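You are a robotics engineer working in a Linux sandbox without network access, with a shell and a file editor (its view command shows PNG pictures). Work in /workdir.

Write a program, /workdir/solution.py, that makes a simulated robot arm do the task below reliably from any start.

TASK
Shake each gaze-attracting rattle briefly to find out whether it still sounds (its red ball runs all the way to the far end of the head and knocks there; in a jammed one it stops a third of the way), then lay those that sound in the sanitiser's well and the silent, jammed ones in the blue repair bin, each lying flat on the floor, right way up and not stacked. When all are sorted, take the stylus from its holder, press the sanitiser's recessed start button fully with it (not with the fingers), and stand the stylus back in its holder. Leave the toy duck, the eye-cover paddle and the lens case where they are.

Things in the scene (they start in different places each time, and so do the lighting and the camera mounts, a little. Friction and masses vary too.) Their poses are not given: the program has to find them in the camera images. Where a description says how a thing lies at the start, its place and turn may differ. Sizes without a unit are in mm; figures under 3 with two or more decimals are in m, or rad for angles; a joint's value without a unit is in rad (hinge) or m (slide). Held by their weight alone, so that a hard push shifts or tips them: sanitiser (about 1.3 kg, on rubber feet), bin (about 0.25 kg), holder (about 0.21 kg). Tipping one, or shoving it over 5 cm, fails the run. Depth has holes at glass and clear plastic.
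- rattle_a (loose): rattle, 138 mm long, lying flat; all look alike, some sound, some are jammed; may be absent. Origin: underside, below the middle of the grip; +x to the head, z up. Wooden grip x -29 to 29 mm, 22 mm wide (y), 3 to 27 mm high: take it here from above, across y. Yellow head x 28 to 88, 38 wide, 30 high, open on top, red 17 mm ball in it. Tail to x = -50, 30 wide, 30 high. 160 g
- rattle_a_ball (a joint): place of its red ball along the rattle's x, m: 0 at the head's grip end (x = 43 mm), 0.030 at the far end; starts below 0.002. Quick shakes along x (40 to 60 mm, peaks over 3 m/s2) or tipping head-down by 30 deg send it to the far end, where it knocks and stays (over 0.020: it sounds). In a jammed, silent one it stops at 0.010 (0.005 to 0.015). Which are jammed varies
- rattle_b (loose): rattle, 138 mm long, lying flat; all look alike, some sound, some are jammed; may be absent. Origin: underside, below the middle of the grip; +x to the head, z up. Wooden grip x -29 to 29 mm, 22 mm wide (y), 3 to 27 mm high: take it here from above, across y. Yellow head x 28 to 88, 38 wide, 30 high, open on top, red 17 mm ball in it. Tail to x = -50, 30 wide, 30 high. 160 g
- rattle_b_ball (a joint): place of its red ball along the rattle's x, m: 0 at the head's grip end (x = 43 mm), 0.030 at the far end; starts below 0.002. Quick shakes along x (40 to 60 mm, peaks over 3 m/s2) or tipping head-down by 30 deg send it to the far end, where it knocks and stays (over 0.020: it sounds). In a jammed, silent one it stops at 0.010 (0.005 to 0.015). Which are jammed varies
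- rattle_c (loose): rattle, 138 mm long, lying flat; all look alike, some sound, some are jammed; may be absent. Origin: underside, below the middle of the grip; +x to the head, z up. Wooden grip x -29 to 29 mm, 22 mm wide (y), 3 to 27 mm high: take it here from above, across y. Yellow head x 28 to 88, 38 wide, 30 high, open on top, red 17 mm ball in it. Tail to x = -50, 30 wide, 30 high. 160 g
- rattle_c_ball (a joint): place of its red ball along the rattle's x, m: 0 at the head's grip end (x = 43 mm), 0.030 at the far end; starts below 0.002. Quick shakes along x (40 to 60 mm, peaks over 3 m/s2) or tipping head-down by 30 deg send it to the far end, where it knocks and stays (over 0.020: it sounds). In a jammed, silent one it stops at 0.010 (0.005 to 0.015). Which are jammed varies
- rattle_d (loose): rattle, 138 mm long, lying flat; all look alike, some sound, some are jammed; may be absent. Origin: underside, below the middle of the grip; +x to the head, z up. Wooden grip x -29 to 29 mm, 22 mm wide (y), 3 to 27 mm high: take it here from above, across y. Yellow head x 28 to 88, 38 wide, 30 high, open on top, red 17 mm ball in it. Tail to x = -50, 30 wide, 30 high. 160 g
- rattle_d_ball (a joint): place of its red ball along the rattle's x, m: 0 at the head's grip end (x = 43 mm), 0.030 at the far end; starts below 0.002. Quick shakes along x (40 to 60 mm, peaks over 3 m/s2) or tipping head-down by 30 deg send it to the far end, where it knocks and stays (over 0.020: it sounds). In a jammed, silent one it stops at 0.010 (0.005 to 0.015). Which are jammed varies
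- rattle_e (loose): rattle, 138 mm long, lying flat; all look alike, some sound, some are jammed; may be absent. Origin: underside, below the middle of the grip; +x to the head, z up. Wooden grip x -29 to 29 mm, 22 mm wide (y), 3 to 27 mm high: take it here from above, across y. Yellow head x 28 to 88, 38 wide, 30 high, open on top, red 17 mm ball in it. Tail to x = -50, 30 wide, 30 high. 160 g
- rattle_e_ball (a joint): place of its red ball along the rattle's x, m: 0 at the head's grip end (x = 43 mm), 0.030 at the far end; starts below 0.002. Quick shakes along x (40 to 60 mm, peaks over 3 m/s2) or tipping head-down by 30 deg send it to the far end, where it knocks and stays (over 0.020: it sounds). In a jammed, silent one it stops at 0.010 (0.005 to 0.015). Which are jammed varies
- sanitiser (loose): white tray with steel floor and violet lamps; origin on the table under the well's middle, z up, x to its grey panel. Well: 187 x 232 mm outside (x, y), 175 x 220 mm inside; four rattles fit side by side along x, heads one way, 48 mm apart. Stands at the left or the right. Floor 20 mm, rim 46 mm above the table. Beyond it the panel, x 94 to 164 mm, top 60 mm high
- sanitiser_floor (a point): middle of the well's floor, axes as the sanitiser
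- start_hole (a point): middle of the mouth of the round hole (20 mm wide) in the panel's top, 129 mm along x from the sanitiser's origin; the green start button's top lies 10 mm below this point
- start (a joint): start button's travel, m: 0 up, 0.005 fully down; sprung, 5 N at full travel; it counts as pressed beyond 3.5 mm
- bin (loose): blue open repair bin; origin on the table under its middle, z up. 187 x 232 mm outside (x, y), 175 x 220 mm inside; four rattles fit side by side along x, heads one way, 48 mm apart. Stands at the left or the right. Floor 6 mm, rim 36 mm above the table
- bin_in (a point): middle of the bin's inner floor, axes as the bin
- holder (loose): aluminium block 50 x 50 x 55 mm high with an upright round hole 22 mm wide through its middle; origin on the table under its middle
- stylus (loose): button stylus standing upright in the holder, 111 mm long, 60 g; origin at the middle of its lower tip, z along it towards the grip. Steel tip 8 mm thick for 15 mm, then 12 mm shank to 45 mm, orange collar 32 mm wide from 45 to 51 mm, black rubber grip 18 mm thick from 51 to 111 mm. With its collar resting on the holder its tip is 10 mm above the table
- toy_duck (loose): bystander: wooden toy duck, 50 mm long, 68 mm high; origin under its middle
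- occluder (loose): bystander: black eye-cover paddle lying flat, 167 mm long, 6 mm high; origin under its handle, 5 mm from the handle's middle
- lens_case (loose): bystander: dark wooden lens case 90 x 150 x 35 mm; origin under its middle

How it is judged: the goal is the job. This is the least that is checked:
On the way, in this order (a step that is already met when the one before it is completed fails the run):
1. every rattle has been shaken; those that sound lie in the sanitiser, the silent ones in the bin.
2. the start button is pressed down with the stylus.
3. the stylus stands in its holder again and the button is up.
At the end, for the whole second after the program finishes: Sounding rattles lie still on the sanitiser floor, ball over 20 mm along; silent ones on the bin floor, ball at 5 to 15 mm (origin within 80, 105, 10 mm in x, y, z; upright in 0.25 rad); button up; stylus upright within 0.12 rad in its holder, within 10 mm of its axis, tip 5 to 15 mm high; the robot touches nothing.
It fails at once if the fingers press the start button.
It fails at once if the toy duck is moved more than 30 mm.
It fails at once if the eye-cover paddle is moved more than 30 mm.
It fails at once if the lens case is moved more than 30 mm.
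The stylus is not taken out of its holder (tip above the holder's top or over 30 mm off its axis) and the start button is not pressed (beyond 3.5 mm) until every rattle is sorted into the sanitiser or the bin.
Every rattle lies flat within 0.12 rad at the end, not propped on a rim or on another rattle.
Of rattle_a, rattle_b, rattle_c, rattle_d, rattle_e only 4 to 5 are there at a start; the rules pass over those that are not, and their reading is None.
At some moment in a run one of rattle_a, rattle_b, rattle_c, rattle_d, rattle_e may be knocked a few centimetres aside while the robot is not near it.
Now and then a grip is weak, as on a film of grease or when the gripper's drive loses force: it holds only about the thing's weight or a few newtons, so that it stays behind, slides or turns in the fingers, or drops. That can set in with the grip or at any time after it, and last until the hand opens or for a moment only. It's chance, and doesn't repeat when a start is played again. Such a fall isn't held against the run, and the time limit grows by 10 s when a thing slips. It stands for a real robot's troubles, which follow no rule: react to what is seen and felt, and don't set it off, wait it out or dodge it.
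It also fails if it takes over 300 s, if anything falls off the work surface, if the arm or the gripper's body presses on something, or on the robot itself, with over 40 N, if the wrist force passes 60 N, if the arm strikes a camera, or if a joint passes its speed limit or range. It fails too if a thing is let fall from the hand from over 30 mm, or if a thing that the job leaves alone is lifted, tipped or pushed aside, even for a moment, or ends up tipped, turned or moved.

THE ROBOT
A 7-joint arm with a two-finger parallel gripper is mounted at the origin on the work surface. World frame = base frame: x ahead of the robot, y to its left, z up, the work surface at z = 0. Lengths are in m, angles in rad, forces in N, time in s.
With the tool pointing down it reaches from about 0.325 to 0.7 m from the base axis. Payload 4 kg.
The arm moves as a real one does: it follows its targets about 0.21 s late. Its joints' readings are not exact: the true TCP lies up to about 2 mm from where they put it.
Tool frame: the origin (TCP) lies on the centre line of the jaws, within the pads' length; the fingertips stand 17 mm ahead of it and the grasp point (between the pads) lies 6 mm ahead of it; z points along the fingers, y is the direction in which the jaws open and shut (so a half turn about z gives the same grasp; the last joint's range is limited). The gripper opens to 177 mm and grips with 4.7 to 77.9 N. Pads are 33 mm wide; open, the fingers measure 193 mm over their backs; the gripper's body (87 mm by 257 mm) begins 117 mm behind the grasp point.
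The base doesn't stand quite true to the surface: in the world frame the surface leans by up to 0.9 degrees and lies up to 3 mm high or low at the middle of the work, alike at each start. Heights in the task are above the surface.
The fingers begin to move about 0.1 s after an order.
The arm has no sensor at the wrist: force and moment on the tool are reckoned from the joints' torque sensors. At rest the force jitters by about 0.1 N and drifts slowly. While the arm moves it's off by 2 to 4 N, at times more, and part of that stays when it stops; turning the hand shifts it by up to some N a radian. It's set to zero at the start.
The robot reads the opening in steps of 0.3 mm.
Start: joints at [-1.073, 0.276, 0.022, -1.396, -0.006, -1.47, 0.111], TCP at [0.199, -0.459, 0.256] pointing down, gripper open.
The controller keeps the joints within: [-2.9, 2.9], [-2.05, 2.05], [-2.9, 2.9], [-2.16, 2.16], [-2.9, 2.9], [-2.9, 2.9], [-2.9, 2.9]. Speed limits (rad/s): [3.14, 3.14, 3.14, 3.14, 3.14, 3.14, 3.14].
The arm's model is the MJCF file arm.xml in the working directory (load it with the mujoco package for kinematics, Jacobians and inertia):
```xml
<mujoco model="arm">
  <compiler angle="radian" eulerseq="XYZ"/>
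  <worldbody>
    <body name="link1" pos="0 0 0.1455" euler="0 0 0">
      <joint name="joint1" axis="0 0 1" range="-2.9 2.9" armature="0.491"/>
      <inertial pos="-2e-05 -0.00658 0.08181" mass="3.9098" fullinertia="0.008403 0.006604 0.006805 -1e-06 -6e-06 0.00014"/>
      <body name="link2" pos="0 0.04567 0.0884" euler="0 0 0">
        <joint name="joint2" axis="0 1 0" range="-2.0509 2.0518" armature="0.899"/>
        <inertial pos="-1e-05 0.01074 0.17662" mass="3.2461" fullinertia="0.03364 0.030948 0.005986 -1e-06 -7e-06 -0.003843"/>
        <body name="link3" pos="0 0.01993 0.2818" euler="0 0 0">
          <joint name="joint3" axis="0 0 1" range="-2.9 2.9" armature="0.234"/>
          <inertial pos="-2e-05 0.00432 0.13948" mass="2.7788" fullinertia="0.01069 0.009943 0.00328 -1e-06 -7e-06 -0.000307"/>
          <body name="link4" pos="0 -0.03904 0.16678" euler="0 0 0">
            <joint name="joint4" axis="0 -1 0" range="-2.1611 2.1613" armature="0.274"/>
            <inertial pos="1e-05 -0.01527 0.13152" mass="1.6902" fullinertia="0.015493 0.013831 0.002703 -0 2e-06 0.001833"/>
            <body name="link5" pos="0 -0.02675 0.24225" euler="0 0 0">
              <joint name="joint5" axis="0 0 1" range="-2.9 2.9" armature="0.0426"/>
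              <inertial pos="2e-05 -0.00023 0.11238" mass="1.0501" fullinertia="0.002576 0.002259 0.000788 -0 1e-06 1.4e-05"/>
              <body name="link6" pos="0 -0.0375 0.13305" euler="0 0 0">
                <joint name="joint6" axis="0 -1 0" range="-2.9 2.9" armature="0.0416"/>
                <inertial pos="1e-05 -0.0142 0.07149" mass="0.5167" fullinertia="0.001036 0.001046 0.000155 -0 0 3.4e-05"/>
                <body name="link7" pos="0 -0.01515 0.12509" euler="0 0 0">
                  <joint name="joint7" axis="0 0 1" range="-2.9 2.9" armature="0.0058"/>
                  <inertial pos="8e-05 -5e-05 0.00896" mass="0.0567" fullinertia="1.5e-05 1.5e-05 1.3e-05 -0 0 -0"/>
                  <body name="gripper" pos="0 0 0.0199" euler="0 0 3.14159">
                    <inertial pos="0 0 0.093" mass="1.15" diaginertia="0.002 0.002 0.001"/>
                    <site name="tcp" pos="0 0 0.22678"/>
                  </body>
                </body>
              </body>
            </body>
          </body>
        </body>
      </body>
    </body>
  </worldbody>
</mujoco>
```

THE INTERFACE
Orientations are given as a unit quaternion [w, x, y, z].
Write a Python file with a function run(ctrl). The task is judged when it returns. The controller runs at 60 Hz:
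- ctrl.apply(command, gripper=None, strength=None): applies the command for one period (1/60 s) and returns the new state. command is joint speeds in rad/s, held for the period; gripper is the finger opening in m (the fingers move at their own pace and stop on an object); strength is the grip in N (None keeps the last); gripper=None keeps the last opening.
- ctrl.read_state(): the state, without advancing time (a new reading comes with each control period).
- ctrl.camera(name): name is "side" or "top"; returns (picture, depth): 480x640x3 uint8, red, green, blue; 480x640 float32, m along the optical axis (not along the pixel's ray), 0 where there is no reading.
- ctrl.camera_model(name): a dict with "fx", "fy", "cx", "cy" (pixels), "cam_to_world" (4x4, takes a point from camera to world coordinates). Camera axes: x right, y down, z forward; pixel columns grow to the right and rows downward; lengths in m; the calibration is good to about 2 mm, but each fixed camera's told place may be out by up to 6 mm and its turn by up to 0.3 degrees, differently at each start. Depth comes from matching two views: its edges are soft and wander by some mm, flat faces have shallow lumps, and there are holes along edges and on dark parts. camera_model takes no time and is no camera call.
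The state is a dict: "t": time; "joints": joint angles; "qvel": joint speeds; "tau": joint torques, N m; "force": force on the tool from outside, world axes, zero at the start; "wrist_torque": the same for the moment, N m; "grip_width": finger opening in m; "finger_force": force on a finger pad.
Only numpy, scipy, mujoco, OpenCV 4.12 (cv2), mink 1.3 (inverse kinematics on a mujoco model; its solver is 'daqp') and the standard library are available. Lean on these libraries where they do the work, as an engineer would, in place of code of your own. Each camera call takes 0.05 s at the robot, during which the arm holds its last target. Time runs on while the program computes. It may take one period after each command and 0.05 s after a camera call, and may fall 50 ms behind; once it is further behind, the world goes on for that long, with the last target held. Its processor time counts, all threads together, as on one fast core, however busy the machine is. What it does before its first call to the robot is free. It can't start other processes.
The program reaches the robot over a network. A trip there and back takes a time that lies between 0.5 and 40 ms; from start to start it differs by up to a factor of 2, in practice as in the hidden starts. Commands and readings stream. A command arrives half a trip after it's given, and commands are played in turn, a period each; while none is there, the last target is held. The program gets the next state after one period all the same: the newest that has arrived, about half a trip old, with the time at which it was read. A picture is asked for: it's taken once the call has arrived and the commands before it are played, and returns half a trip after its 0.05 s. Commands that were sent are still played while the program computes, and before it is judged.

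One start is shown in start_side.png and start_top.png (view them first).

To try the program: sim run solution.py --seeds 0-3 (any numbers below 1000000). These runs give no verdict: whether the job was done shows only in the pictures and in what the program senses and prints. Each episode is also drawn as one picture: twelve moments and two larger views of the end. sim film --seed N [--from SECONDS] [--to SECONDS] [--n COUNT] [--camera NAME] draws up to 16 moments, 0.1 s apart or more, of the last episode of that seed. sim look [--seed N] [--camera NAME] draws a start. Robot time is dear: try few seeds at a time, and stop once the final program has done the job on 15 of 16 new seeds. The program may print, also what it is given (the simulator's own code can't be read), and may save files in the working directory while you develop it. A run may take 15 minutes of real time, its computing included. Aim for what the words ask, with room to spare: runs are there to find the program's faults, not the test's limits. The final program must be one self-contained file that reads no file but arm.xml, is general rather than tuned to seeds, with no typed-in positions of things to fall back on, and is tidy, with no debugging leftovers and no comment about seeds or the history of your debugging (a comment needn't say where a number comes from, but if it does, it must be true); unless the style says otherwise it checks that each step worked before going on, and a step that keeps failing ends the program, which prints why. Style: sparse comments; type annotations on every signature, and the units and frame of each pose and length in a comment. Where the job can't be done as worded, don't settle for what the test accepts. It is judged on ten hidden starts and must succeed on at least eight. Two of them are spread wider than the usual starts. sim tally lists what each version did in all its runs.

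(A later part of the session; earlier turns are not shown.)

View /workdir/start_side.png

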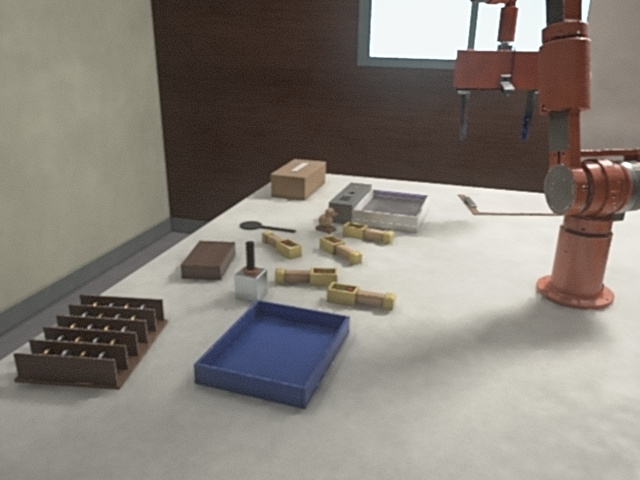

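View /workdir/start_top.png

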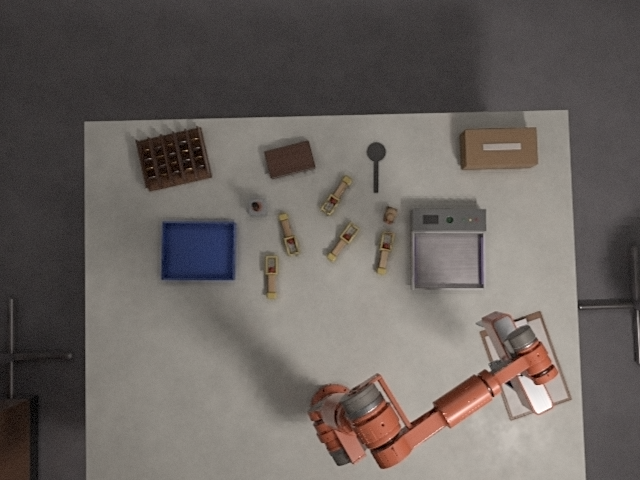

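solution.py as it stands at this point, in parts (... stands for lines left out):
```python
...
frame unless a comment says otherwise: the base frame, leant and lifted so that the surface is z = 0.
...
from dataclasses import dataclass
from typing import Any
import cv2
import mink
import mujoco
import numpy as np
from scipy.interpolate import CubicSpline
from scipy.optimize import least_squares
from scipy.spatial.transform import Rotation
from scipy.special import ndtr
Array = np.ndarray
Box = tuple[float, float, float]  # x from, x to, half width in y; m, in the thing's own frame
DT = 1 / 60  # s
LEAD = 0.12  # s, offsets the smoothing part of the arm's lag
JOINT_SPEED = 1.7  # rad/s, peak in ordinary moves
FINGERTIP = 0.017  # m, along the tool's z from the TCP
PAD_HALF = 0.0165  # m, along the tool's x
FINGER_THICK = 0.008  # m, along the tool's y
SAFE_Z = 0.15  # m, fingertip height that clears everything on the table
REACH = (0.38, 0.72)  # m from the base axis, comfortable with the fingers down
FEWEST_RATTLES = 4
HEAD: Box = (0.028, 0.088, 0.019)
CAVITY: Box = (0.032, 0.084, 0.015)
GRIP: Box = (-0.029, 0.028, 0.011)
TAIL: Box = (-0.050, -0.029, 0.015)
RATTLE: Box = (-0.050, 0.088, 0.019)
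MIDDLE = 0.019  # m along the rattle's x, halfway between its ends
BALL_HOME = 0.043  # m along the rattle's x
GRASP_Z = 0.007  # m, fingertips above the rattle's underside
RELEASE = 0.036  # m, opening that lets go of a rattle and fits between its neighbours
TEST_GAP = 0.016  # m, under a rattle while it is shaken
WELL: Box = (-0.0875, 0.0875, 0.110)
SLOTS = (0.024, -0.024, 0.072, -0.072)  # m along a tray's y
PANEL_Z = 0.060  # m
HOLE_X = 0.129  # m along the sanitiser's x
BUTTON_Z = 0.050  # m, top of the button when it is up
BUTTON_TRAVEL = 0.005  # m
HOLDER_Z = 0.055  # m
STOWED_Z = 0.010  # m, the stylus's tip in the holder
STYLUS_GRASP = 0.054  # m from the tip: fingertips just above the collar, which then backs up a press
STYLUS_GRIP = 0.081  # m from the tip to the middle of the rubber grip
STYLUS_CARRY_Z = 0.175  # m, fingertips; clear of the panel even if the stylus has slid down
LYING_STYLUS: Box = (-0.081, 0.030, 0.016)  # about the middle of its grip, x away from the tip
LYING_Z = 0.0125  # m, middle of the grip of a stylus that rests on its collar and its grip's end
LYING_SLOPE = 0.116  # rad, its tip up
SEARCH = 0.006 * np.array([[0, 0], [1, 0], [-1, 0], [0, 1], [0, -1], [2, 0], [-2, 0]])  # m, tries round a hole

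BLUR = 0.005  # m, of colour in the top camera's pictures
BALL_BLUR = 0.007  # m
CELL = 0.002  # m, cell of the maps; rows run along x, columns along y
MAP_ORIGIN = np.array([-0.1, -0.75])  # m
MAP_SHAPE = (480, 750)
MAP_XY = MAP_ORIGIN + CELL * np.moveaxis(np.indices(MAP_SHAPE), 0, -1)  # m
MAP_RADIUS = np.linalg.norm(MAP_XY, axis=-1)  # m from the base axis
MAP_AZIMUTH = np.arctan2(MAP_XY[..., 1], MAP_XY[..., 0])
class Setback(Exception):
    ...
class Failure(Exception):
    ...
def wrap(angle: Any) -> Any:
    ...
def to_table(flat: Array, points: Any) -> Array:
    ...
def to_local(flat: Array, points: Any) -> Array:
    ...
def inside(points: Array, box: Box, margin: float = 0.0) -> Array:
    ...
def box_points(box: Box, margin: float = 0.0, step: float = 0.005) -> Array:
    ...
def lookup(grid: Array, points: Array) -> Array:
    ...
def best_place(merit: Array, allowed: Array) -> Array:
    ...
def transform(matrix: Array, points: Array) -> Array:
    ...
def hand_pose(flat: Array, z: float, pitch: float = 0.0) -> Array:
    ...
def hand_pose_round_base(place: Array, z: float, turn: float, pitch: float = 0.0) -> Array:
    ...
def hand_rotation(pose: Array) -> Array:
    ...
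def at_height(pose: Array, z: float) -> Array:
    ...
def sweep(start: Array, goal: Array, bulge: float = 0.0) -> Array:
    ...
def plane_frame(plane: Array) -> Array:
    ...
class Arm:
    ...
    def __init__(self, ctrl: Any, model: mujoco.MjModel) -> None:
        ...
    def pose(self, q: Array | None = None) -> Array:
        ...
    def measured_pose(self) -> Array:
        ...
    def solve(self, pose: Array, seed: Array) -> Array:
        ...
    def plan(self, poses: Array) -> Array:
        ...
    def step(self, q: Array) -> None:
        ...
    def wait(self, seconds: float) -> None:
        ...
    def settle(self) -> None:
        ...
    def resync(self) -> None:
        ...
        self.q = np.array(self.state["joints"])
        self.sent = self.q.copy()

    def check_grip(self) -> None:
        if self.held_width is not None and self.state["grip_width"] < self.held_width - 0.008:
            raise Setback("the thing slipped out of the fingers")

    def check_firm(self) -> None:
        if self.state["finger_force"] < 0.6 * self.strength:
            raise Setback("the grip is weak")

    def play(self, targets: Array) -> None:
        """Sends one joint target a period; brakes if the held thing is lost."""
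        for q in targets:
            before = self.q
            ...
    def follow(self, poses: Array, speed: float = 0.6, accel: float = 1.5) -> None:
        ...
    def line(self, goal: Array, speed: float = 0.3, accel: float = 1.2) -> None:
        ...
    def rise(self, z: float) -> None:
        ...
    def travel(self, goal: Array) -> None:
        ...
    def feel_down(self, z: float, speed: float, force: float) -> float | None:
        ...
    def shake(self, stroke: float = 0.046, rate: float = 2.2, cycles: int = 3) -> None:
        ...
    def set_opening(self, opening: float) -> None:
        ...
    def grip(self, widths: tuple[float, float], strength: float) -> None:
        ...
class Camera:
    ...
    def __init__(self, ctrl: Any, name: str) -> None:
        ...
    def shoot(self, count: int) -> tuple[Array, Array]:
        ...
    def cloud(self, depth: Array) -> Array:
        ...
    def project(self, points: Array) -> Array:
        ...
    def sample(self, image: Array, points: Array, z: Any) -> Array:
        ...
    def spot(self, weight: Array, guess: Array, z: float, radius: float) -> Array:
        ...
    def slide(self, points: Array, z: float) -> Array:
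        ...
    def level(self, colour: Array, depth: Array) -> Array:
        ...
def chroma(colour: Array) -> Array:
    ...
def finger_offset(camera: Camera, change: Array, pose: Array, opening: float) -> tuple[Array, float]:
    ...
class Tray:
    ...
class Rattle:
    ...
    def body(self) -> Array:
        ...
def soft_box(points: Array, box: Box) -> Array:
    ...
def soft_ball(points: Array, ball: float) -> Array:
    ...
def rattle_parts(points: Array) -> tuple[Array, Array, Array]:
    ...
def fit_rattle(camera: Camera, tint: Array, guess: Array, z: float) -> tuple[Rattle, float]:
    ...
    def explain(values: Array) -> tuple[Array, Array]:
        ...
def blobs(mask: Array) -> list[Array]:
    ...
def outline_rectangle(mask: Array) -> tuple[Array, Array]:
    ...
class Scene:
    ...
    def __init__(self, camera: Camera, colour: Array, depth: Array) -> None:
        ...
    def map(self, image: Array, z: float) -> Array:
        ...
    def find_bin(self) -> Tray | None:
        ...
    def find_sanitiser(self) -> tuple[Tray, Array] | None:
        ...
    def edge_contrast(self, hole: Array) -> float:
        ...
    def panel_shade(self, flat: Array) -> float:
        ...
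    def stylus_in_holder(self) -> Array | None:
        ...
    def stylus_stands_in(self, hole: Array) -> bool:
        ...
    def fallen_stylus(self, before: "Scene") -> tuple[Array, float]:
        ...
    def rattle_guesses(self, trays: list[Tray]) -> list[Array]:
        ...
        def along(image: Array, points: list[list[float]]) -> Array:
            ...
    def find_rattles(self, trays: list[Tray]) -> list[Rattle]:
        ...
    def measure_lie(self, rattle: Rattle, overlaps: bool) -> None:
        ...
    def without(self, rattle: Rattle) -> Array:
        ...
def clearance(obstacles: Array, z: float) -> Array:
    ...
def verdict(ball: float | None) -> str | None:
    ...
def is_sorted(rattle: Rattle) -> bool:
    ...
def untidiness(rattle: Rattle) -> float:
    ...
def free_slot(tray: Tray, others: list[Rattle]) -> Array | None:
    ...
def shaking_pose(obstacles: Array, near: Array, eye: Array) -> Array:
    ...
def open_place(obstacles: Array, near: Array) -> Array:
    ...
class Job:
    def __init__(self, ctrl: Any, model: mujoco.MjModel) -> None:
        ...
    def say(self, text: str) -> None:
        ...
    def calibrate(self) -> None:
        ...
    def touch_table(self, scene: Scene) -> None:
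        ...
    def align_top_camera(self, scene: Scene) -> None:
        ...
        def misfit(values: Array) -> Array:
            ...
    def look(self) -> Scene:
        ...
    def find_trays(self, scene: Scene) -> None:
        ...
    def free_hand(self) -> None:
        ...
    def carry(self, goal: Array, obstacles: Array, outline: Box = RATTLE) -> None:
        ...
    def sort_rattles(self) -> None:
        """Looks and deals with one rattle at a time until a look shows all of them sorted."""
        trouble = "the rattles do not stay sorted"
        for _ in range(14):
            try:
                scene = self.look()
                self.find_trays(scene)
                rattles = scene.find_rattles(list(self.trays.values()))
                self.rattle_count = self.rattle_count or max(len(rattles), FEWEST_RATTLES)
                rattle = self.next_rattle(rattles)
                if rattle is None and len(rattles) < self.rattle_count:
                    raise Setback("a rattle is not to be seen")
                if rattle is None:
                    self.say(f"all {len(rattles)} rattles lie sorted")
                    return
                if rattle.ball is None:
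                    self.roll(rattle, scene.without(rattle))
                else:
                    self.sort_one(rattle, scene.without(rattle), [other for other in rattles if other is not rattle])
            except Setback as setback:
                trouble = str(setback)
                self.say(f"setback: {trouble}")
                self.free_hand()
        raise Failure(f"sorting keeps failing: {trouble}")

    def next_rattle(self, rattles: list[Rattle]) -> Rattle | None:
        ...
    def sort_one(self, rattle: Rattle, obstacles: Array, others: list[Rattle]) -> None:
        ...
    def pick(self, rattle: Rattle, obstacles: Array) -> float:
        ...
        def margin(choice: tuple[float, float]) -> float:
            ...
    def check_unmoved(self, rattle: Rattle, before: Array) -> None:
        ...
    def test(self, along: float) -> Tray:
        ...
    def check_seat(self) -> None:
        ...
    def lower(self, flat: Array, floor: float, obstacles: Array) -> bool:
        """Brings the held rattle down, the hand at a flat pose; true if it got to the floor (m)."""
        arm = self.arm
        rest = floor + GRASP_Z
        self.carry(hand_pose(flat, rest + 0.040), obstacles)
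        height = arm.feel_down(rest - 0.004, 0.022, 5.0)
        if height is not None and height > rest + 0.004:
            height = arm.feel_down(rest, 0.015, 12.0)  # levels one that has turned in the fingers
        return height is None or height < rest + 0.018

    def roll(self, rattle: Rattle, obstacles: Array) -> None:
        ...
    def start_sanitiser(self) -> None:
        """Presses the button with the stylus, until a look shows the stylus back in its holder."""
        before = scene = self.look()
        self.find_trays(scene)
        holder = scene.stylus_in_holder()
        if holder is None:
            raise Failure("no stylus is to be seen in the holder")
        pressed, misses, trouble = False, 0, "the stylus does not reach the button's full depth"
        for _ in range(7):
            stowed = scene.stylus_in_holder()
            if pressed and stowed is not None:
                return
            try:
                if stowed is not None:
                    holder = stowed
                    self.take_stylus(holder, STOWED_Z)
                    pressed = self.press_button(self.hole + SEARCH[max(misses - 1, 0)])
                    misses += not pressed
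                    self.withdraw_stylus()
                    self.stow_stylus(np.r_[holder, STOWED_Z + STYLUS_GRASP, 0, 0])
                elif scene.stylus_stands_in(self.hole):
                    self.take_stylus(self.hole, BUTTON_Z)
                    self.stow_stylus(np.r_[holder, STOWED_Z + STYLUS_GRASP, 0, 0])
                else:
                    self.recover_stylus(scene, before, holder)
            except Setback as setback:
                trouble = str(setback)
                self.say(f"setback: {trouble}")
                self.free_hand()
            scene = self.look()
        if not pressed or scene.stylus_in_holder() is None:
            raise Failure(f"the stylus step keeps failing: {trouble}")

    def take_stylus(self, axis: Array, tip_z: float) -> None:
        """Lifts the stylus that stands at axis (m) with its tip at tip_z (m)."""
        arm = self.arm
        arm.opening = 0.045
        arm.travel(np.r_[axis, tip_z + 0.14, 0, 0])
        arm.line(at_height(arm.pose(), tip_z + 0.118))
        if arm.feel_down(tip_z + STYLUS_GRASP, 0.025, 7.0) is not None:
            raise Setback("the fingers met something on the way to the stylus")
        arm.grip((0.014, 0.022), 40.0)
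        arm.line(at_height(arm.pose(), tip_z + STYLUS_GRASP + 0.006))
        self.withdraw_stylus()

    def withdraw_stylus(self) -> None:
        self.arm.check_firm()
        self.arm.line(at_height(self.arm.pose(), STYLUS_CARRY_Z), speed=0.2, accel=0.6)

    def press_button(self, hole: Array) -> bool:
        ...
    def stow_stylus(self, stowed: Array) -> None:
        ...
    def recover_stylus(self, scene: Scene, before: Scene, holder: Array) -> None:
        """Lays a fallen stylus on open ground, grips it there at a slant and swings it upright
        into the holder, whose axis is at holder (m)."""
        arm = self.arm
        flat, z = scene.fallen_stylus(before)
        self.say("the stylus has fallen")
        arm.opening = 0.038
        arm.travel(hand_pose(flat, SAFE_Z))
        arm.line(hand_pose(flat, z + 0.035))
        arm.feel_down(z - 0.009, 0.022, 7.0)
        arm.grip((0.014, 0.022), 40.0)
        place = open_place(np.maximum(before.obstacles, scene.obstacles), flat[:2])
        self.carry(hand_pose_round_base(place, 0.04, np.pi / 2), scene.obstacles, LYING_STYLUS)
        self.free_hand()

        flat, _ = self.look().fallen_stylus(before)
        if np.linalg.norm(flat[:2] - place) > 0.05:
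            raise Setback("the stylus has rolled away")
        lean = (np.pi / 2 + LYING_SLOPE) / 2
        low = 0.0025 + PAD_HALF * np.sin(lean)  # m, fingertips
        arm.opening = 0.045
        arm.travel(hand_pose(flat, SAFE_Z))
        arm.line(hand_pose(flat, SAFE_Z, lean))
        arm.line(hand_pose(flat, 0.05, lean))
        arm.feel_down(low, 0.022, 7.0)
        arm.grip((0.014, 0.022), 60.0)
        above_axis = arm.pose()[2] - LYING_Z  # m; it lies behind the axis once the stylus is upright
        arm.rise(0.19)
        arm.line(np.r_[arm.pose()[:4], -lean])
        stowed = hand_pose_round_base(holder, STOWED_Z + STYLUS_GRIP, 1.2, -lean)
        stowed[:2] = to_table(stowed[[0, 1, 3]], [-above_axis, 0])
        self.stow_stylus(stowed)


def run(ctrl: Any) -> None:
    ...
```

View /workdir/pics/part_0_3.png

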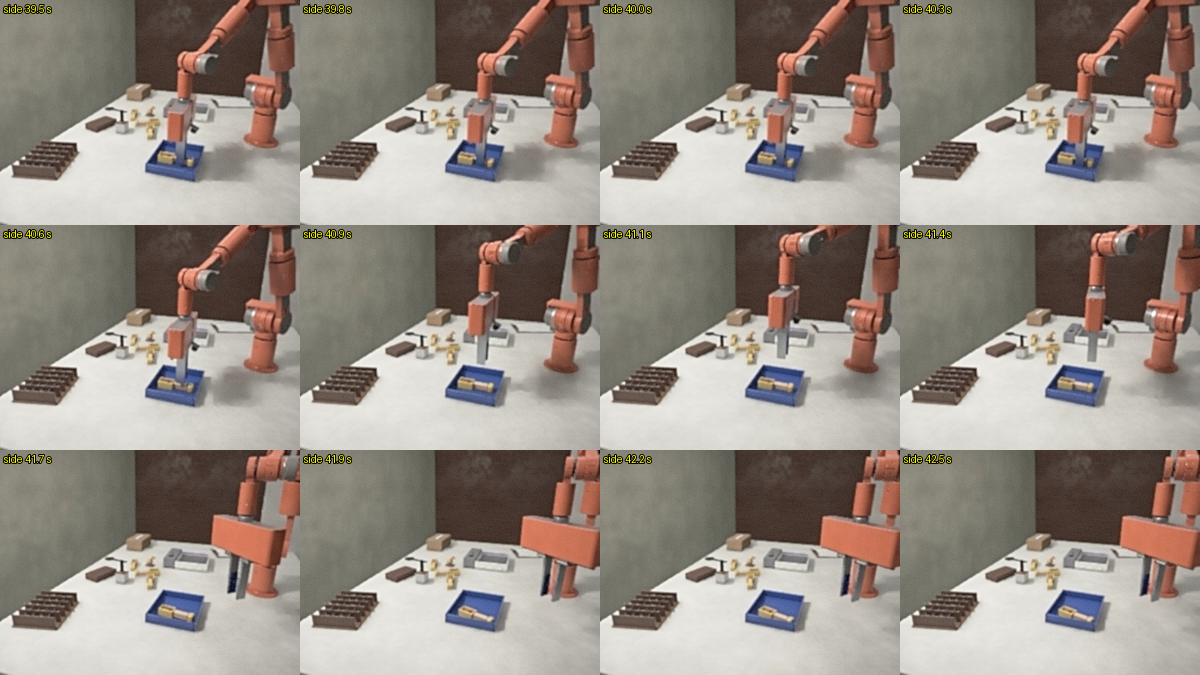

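```bash
cd /workdir; python - <<'E'
s=open('solution.py').read()
def rep(a,b):
    global s
    assert a in s,a
    s=s.replace(a,b)
rep('''    def check_firm(self) -> None:
        if self.state["finger_force"] < 0.6 * self.strength:
''','''    def is_firm(self) -> bool:
        return self.state["finger_force"] > 0.6 * self.strength

    def check_firm(self) -> None:
        if not self.is_firm():
''')
rep('''        self.arm.check_firm()
        self.arm.line(at_height(self.arm.pose(), STYLUS_CARRY_Z), speed=0.2, accel=0.6)
''','''        """Lifts the stylus off its footing, gripping it afresh first if the grip feels weak."""
        arm = self.arm
        if not arm.is_firm():
            self.say("the grip on the stylus is weak")
            arm.set_opening(0.028)
            arm.grip(STYLUS_WIDTHS, 40.0)
        arm.line(at_height(arm.pose(), STYLUS_CARRY_Z), speed=0.2, accel=0.6)
''')
s=s.replace("arm.grip((0.014, 0.022),","arm.grip(STYLUS_WIDTHS,")
rep("STYLUS_GRIP = 0.081","STYLUS_WIDTHS = (0.014, 0.022)  # m, openings that mean its rubber grip is held\nSTYLUS_GRIP = 0.081")
rep("        arm.line(at_height(arm.pose(), tip_z + STYLUS_GRASP + 0.006))\n","        arm.rise(tip_z + STYLUS_GRASP + 0.003)\n")
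rep('''                self.free_hand()
            scene = self.look()
''','''                self.free_hand()
                self.arm.rise(STYLUS_CARRY_Z + 0.01)
            scene = self.look()
''')
rep("arm.feel_down(rest, 0.015, 12.0)","arm.feel_down(rest, 0.012, 8.0)")
open('solution.py','w').write(s)
E
sed -n '/^class Job/,$p' solution.py; time sim run solution.py --seeds 200-203
```

```text
class Job:
    def __init__(self, ctrl: Any, model: mujoco.MjModel) -> None:
        self.arm = Arm(ctrl, model)
        self.top, self.side = Camera(ctrl, "top"), Camera(ctrl, "side")
        self.trays: dict[str, Tray] = {}
        self.hole = np.zeros(2)  # m, middle of the button's hole
        self.rattle_count: int | None = None  # as at the first look
        self.crowded: Tray | None = None  # a tray whose rattles must be lined up to make room

    def say(self, text: str) -> None:
        print(f"{self.arm.state['t']:6.1f} s  {text}")

    def calibrate(self) -> None:
        """Finds the table by sight and touch, then lines the top camera up with the hand."""
        colour, depth = self.top.shoot(5)
        plane = (self.top.level(colour, depth) + self.side.level(*self.side.shoot(2))) / 2
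        self.arm.table_to_base = plane_frame(plane)
        scene = Scene(self.top, colour / self.top.white, depth)
        self.touch_table(scene)
        self.align_top_camera(scene)

    def touch_table(self, scene: Scene) -> None:
        arm = self.arm
        merit = np.minimum(clearance(scene.obstacles, 0.0), 0.06) - 0.03 * np.linalg.norm(MAP_XY - [0.5, 0], axis=-1)
        place = best_place(merit, (MAP_RADIUS > 0.39) & (MAP_RADIUS < 0.62))
        arm.opening = 0.0
        arm.travel(np.r_[place, SAFE_Z, 0, 0])
        arm.resync()
        arm.line(np.r_[place, 0.045, 0, 0])
        arm.feel_down(0.016, 0.025, 7.0)
        height = arm.feel_down(-0.016, 0.012, 6.0)
        if height is None or height > 0.014:
            raise Failure("the table is not felt where it was seen")
        arm.table_to_base[2, 3] += height

    def align_top_camera(self, scene: Scene) -> None:
        """Shows the fingers to the top camera over plain patches, pointing both ways round the
        base so that an error in where they seem to end cancels."""
        arm = self.arm
        opening, z, pitch = 0.06, 0.16, -0.8  # m, m, rad
        arm.opening = opening
        grey = scene.map(scene.colour, z).mean(-1)
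        clutter = cv2.blur(np.abs(1 - grey) + 8 * np.abs(cv2.Laplacian(grey, -1, ksize=3)), (45, 45))
        ring = (MAP_RADIUS > 0.39) & (MAP_RADIUS < 0.60)
        patches = [best_place(-clutter, ring & (np.abs(MAP_AZIMUTH - sector) < 0.25)) for sector in (-0.6, 0.0, 0.6)]
        sightings = []
        for way in (1, -1):
            poses = [hand_pose_round_base(place, z, way * np.pi / 2, pitch) for place in patches[::way]]
            arm.travel(np.r_[poses[0][:4], 0])
            arm.line(poses[0])
            for pose in poses:
                arm.travel(pose)
                arm.settle()
                change = np.abs(self.top.shoot(2)[0] - scene.colour).mean(-1) / (scene.colour.mean(-1) + 0.1)
                offset, match = finger_offset(self.top, change, arm.measured_pose(), opening)
                if match > 0.75:
                    sightings.append([pose[:2], offset, [np.cos(pose[3]), np.sin(pose[3])]])
        if len(sightings) < 3:
            raise Failure("the top camera does not show the fingers")
        places, offsets, headings = np.swapaxes(sightings, 0, 1)
        eye = self.top.to_table[:2, 3]

        def misfit(values: Array) -> Array:
            moved = to_table(np.r_[eye + values[:2], values[2]], places + offsets - eye)
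            return np.r_[(moved - places - values[3] * headings).ravel(), 0.3 * values[2:]]

        x, y, turn, _ = least_squares(misfit, np.zeros(4), loss="soft_l1", f_scale=0.002).x
        self.top.to_table[:3, :3] = Rotation.from_rotvec([0, 0, turn]).as_matrix() @ self.top.to_table[:3, :3]
        self.top.to_table[:2, 3] += [x, y]
        self.say(f"top camera corrected by {x * 1000:+.1f}, {y * 1000:+.1f} mm")

    def look(self) -> Scene:
        """Swings the empty hand aside and looks from above. A hand that is already far out
        crosses over, to uncover what lies beneath it."""
        x, y = self.arm.pose()[:2]
        azimuth = np.copysign(1.35, y if abs(np.arctan2(y, x)) < 1.08 else -y)
        self.arm.travel(np.array([0.43 * np.cos(azimuth), 0.43 * np.sin(azimuth), SAFE_Z, 0.6 * azimuth, 0]))
        self.arm.wait(0.1)
        return Scene(self.top, *self.top.shoot(4))

    def find_trays(self, scene: Scene) -> None:
        """Finds the trays; one that is hidden now is taken to be where it was last seen."""
        sanitiser, repair_bin = scene.find_sanitiser(), scene.find_bin()
        if sanitiser:
            self.trays["sanitiser"], self.hole = sanitiser
        if repair_bin:
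            self.trays["bin"] = repair_bin
        if len(self.trays) < 2:
            raise Setback("the sanitiser or the bin is not to be seen")

    def free_hand(self) -> None:
        """Sets down whatever is still held and eases the fingers open."""
        arm = self.arm
        width, arm.held_width = arm.held_width, None
        if width is not None and arm.state["grip_width"] > width - 0.008:
            arm.feel_down(0.003 + PAD_HALF * abs(np.sin(arm.pose()[4])), 0.02, 6.0)
        arm.set_opening(min(arm.state["grip_width"] + 0.014, 0.177))

    def carry(self, goal: Array, obstacles: Array, outline: Box = RATTLE) -> None:
        """Takes the held thing, with this outline about the hand, to a hand pose by the lowest way round."""
        arm = self.arm
        padded = cv2.dilate(obstacles, np.ones((9, 9)))
        body = box_points(outline, 0.008, 0.012)
        routes = []
        for bulge in (0.0, -0.05, 0.05, -0.1, 0.1, -0.2):
            poses = sweep(arm.pose(), goal, bulge)
            below = np.array([lookup(padded, to_table(pose[[0, 1, 3]], body)).max() for pose in poses])
            routes.append((below.max() + below.mean() + 0.05 * abs(bulge), below.max(), bulge))
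        _, below, bulge = min(routes)
        z = max(below + GRASP_Z + 0.022, goal[2], arm.pose()[2])
        arm.rise(z)
        arm.check_firm()
        arm.follow(sweep(arm.pose(), at_height(goal, z), bulge))
        if z > goal[2] + 0.001:
            arm.line(goal, speed=0.2)

    def sort_rattles(self) -> None:
        """Looks and deals with one rattle at a time until a look shows all of them sorted."""
        trouble = "the rattles do not stay sorted"
        for _ in range(14):
            try:
                scene = self.look()
                self.find_trays(scene)
                rattles = scene.find_rattles(list(self.trays.values()))
                self.rattle_count = self.rattle_count or max(len(rattles), FEWEST_RATTLES)
                rattle = self.next_rattle(rattles)
                if rattle is None and len(rattles) < self.rattle_count:
                    raise Setback("a rattle is not to be seen")
                if rattle is None:
                    self.say(f"all {len(rattles)} rattles lie sorted")
                    return
                if rattle.ball is None:
                    self.roll(rattle, scene.without(rattle))
                else:
                    self.sort_one(rattle, scene.without(rattle), [other for other in rattles if other is not rattle])
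            except Setback as setback:
                trouble = str(setback)
                self.say(f"setback: {trouble}")
                self.free_hand()
        raise Failure(f"sorting keeps failing: {trouble}")

    def next_rattle(self, rattles: list[Rattle]) -> Rattle | None:
        """One that is in the way in a tray, or else the topmost, or else the nearest unsorted one."""
        crowded, self.crowded = self.crowded, None
        crowd = [rattle for rattle in rattles if crowded and rattle.tray and rattle.tray.name == crowded.name]
        if crowd:
            return max(crowd, key=untidiness)
        return min((rattle for rattle in rattles if not is_sorted(rattle)), default=None,
                   key=lambda rattle: np.hypot(*rattle.flat[:2]) - 20 * rattle.z - 0.1 * (rattle.ball is None))

    def sort_one(self, rattle: Rattle, obstacles: Array, others: list[Rattle]) -> None:
        spot = shaking_pose(obstacles, rattle.flat[:2], self.top.to_table[:2, 3])
        along = self.pick(rattle, obstacles)
        self.carry(spot, obstacles)
        tray = self.test(along)
        self.check_seat()
        slot = free_slot(tray, others)
        if slot is None:
            self.crowded = tray
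            raise Setback(f"no room is left in the {tray.name}")
        if not self.lower(np.r_[to_table(slot, [along, 0]), slot[2]], tray.floor, obstacles):
            self.carry(spot, obstacles)
            raise Setback(f"something is in the way in the {tray.name}")
        self.arm.set_opening(RELEASE)

    def pick(self, rattle: Rattle, obstacles: Array) -> float:
        """Grips the rattle and returns where on its x (m)."""
        arm = self.arm
        room = clearance(obstacles, rattle.z + 0.012)
        finger = box_points((-PAD_HALF, PAD_HALF, FINGER_THICK / 2), step=0.004)

        def margin(choice: tuple[float, float]) -> float:
            opening, along = choice  # m, m along the rattle's x
            pads = [finger + [along, side * (opening + FINGER_THICK) / 2] for side in (-1, 1)]
            outer = lookup(room, to_table(rattle.flat, pads)).min()
            return min(outer, opening / 2 - GRIP[2]) - 0.4 * abs(along) - 0.05 * abs(opening - RELEASE)

        opening, along = max(((opening, along) for opening in np.arange(0.030, 0.051, 0.002)
                              for along in (0.0, -0.005)), key=margin)
        grasp = hand_pose(np.r_[to_table(rattle.flat, [along, 0]), rattle.flat[2]], rattle.z + GRASP_Z, rattle.pitch)
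        before = chroma(self.side.shoot(1)[0])
        arm.opening = opening
        arm.travel(at_height(grasp, SAFE_Z))
        self.check_unmoved(rattle, before)
        arm.line(at_height(grasp, rattle.z + 0.040))
        if arm.feel_down(grasp[2], 0.022, 7.0) is not None:
            arm.rise(SAFE_Z)
            raise Setback("the fingers met something on the way to the grip")
        arm.grip((0.018, 0.027), 55.0)
        return along

    def check_unmoved(self, rattle: Rattle, before: Array) -> None:
        """Compares the side camera's view of the rattle with an earlier chroma picture."""
        points = to_table(rattle.flat, box_points(RATTLE, 0.01))[None]
        old, new = (np.maximum(self.side.sample(tint, points, rattle.z + 0.02), 0)
                    for tint in (before, chroma(self.side.shoot(1)[0])))
        if (old * new).sum() + 0.1 < 0.94 * np.linalg.norm(old) * np.linalg.norm(new):
            raise Setback("the rattle has moved")

    def test(self, along: float) -> Tray:
        """Shakes the rattle, held at along (m) on its x, and tells from its ball where it belongs."""
        arm = self.arm
        run = np.arange(0.004, 0.042, 0.001)  # m
        for _ in range(2):
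            arm.shake()
            pose = arm.measured_pose()
            flat = np.r_[to_table(pose[[0, 1, 3]], [BALL_HOME - along, 0]), pose[3]]
            track, z = to_table(flat, np.c_[run, 0 * run]), pose[2] - GRASP_Z + 0.02
            red = chroma(self.top.shoot(3)[0])[..., 1]
            profile = self.top.sample(red, track[None], z)[0]
            ball = to_local(flat, self.top.spot(red, track[profile.argmax()], z, 0.009))[0]
            self.say(f"shaken: the ball is {ball * 1000:.1f} mm along")
            if profile.max() > 0.08 and verdict(ball):
                return self.trays[verdict(ball)]
        raise Setback("the ball's place stays unclear")

    def check_seat(self) -> None:
        """Lowers the held rattle almost to the table: one that has slid or turned meets it."""
        arm = self.arm
        arm.check_firm()
        if arm.pose()[2] < GRASP_Z + TEST_GAP + 0.005 and arm.feel_down(GRASP_Z + 0.004, 0.018, 4.5) is not None:
            raise Setback("the rattle has shifted in the fingers")

    def lower(self, flat: Array, floor: float, obstacles: Array) -> bool:
        """Brings the held rattle down, the hand at a flat pose; true if it got to the floor (m)."""
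        arm = self.arm
        rest = floor + GRASP_Z
        self.carry(hand_pose(flat, rest + 0.040), obstacles)
        height = arm.feel_down(rest - 0.004, 0.022, 5.0)
        if height is not None and height > rest + 0.004:
            height = arm.feel_down(rest, 0.012, 8.0)  # levels one that has turned in the fingers
        return height is None or height < rest + 0.018

    def roll(self, rattle: Rattle, obstacles: Array) -> None:
        """Takes a rattle that is not right way up to open ground and rolls it onto its next face."""
        arm = self.arm
        self.say("a rattle is not right way up")
        lean, low = 0.6, 0.013  # rad, m
        hand = hand_pose_round_base(open_place(obstacles, rattle.flat[:2]), GRASP_Z, 0.0)
        along = self.pick(rattle, obstacles)
        if not self.lower(hand[[0, 1, 3]], 0.0, obstacles):
            raise Setback("something is in the way on the table")
        arm.set_opening(RELEASE)
        ends = np.r_[to_table(hand[[0, 1, 3]], [MIDDLE - along, 0]), SAFE_Z, hand[3] + np.pi / 2, 0]
        arm.travel(ends)
        arm.opening = 0.165
        arm.line(np.r_[ends[:4], -lean])
        arm.line(at_height(arm.pose(), 0.055))
        if arm.feel_down(low, 0.022, 7.0) is not None:
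            raise Setback("the fingers met something on the way to the rattle's ends")
        arm.grip((0.13, 0.145), 40.0)
        arm.rise(0.035)
        arm.line(np.r_[arm.pose()[:4], lean])
        arm.feel_down(low, 0.018, 5.0)
        arm.set_opening(0.165)
        arm.wait(0.3)

    def start_sanitiser(self) -> None:
        """Presses the button with the stylus, until a look shows the stylus back in its holder."""
        before = scene = self.look()
        self.find_trays(scene)
        holder = scene.stylus_in_holder()
        if holder is None:
            raise Failure("no stylus is to be seen in the holder")
        pressed, misses, trouble = False, 0, "the stylus does not reach the button's full depth"
        for _ in range(7):
            stowed = scene.stylus_in_holder()
            if pressed and stowed is not None:
                return
            try:
                if stowed is not None:
                    holder = stowed
                    self.take_stylus(holder, STOWED_Z)
                    pressed = self.press_button(self.hole + SEARCH[max(misses - 1, 0)])
                    misses += not pressed
                    self.withdraw_stylus()
                    self.stow_stylus(np.r_[holder, STOWED_Z + STYLUS_GRASP, 0, 0])
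                elif scene.stylus_stands_in(self.hole):
                    self.take_stylus(self.hole, BUTTON_Z)
                    self.stow_stylus(np.r_[holder, STOWED_Z + STYLUS_GRASP, 0, 0])
                else:
                    self.recover_stylus(scene, before, holder)
            except Setback as setback:
                trouble = str(setback)
                self.say(f"setback: {trouble}")
                self.free_hand()
                self.arm.rise(STYLUS_CARRY_Z + 0.01)
            scene = self.look()
        if not pressed or scene.stylus_in_holder() is None:
            raise Failure(f"the stylus step keeps failing: {trouble}")

    def take_stylus(self, axis: Array, tip_z: float) -> None:
        """Lifts the stylus that stands at axis (m) with its tip at tip_z (m)."""
        arm = self.arm
        arm.opening = 0.045
        arm.travel(np.r_[axis, tip_z + 0.14, 0, 0])
        arm.line(at_height(arm.pose(), tip_z + 0.118))
        if arm.feel_down(tip_z + STYLUS_GRASP, 0.025, 7.0) is not None:
            raise Setback("the fingers met something on the way to the stylus")
        arm.grip(STYLUS_WIDTHS, 40.0)
        arm.rise(tip_z + STYLUS_GRASP + 0.003)
        self.withdraw_stylus()

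    def withdraw_stylus(self) -> None:
        """Lifts the stylus off its footing, gripping it afresh first if the grip feels weak."""
        arm = self.arm
        if not arm.is_firm():
            self.say("the grip on the stylus is weak")
            arm.set_opening(0.028)
            arm.grip(STYLUS_WIDTHS, 40.0)
        arm.line(at_height(arm.pose(), STYLUS_CARRY_Z), speed=0.2, accel=0.6)

    def press_button(self, hole: Array) -> bool:
        """Presses down at hole (m); true if the tip met the hard stop at the button's full depth."""
        arm = self.arm
        bottom = BUTTON_Z - BUTTON_TRAVEL + STYLUS_GRASP  # m, fingertips
        arm.follow(sweep(arm.pose(), np.r_[hole, STYLUS_CARRY_Z, 0, 0]))
        height = arm.feel_down(PANEL_Z + 0.004 + STYLUS_GRASP, 0.025, 9.0) or arm.feel_down(bottom - 0.008, 0.012, 10.0)
        pressed = height is not None and height < bottom + 0.007
        self.say(f"button pressed, hard stop {(height - bottom) * 1000:+.1f} mm from where expected" if pressed
                 else "the stylus did not reach the button's full depth")
        arm.rise(arm.pose()[2] + 0.005)
        return pressed

    def stow_stylus(self, stowed: Array) -> None:
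        """Feels the held stylus into the holder; with the hand at stowed its collar would rest there."""
        arm = self.arm
        arm.follow(sweep(arm.pose(), at_height(stowed, arm.pose()[2])))
        on_top = stowed[2] + HOLDER_Z - STOWED_Z  # m, fingertips with the tip on the holder's top
        for offset in (*SEARCH, SEARCH[0]):
            arm.line(np.r_[stowed[:2] + offset, arm.pose()[2:]])
            height = arm.feel_down(stowed[2] + 0.005, 0.025, 7.0) or arm.feel_down(stowed[2] - 0.008, 0.015, 5.0)
            if height is None or height < on_top - 0.008:
                break
            arm.rise(height + 0.005)
        arm.set_opening(0.045)

    def recover_stylus(self, scene: Scene, before: Scene, holder: Array) -> None:
        """Lays a fallen stylus on open ground, grips it there at a slant and swings it upright
        into the holder, whose axis is at holder (m)."""
        arm = self.arm
        flat, z = scene.fallen_stylus(before)
        self.say("the stylus has fallen")
        arm.opening = 0.038
        arm.travel(hand_pose(flat, SAFE_Z))
        arm.line(hand_pose(flat, z + 0.035))
        arm.feel_down(z - 0.009, 0.022, 7.0)
        arm.grip(STYLUS_WIDTHS, 40.0)
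        place = open_place(np.maximum(before.obstacles, scene.obstacles), flat[:2])
        self.carry(hand_pose_round_base(place, 0.04, np.pi / 2), scene.obstacles, LYING_STYLUS)
        self.free_hand()

        flat, _ = self.look().fallen_stylus(before)
        if np.linalg.norm(flat[:2] - place) > 0.05:
            raise Setback("the stylus has rolled away")
        lean = (np.pi / 2 + LYING_SLOPE) / 2
        low = 0.0025 + PAD_HALF * np.sin(lean)  # m, fingertips
        arm.opening = 0.045
        arm.travel(hand_pose(flat, SAFE_Z))
        arm.line(hand_pose(flat, SAFE_Z, lean))
        arm.line(hand_pose(flat, 0.05, lean))
        arm.feel_down(low, 0.022, 7.0)
        arm.grip(STYLUS_WIDTHS, 60.0)
        above_axis = arm.pose()[2] - LYING_Z  # m; it lies behind the axis once the stylus is upright
        arm.rise(0.19)
        arm.line(np.r_[arm.pose()[:4], -lean])
        stowed = hand_pose_round_base(holder, STOWED_Z + STYLUS_GRIP, 1.2, -lean)
        stowed[:2] = to_table(stowed[[0, 1, 3]], [-above_axis, 0])
        self.stow_stylus(stowed)


def run(ctrl: Any) -> None:
    job = Job(ctrl, mujoco.MjModel.from_xml_path("arm.xml"))
    try:
        job.calibrate()
        job.sort_rattles()
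        job.start_sanitiser()
        job.sort_rattles()
        job.say("done: the rattles are sorted, the button was pressed and the stylus is back")
    except (Setback, Failure) as failure:
        job.say(f"stopped: {failure}")
seed 200: ran (148.38 s, 2.64 s of it while the program computed)
  peaks (forces smoothed over 0.04 s; joint_speed as a share of its limit): {'wrist_N': 15.14, 'joint_speed': 0.7}
  printed:
      21.1 s  top camera corrected by +5.4, +5.5 mm
      33.9 s  shaken: the ball is 31.4 mm along
      51.9 s  shaken: the ball is 29.7 mm along
      67.7 s  setback: the thing slipped out of the fingers
      85.8 s  shaken: the ball is 10.0 mm along
     108.7 s  shaken: the ball is 30.2 mm along
     117.1 s  all 4 rattles lie sorted
     133.4 s  button pressed, hard stop +0.2 mm from where expected
     146.7 s  all 4 rattles lie sorted
     146.7 s  done: the rattles are sorted, the button was pressed and the stylus is back
seed 201: ran (152.3 s, 2.33 s of it while the program computed)
  peaks (forces smoothed over 0.04 s; joint_speed as a share of its limit): {'wrist_N': 16.1, 'joint_speed': 0.67}
  printed:
      20.4 s  top camera corrected by -1.1, -5.4 mm
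      34.1 s  shaken: the ball is 32.6 mm along
      51.9 s  shaken: the ball is 31.5 mm along
      74.2 s  shaken: the ball is 11.2 mm along
      94.0 s  shaken: the ball is 12.2 mm along
     113.1 s  shaken: the ball is 10.3 mm along
     122.0 s  all 5 rattles lie sorted
     137.8 s  button pressed, hard stop -0.2 mm from where expected
     150.7 s  all 5 rattles lie sorted
     150.7 s  done: the rattles are sorted, the button was pressed and the stylus is back
seed 202: ran (132.23 s, 2.34 s of it while the program computed)
  peaks (forces smoothed over 0.04 s; joint_speed as a share of its limit): {'wrist_N': 15.83, 'joint_speed': 0.63}
  printed:
      21.0 s  top camera corrected by -3.9, +0.9 mm
      34.6 s  shaken: the ball is 9.8 mm along
      52.3 s  shaken: the ball is 10.3 mm along
      71.2 s  shaken: the ball is 30.0 mm along
      91.6 s  shaken: the ball is 31.2 mm along
      99.8 s  all 4 rattles lie sorted
     116.4 s  button pressed, hard stop -0.2 mm from where expected
     130.4 s  all 4 rattles lie sorted
     130.4 s  done: the rattles are sorted, the button was pressed and the stylus is back
seed 203: ran (157.28 s, 2.89 s of it while the program computed)
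  peaks (forces smoothed over 0.04 s; joint_speed as a share of its limit): {'wrist_N': 16.05, 'joint_speed': 0.63}
  printed:
      22.2 s  top camera corrected by +1.6, -11.3 mm
      35.2 s  shaken: the ball is 9.8 mm along
      53.2 s  shaken: the ball is 30.4 mm along
      75.8 s  shaken: the ball is 29.8 mm along
      97.6 s  shaken: the ball is 8.7 mm along
     117.9 s  shaken: the ball is 11.0 mm along
     126.5 s  all 5 rattles lie sorted
     142.5 s  button pressed, hard stop -0.3 mm from where expected
     155.6 s  all 5 rattles lie sorted
     155.6 s  done: the rattles are sorted, the button was pressed and the stylus is back
seed 200 drawn, picture: /workdir/pics/film_43_200.png
seed 201 drawn, picture: /workdir/pics/film_43_201.png
seed 202 drawn, picture: /workdir/pics/film_43_202.png
seed 203 drawn, picture: /workdir/pics/film_43_203.png
4 run

real	7m12.791s
user	0m0.054s
sys	0m0.028s
```

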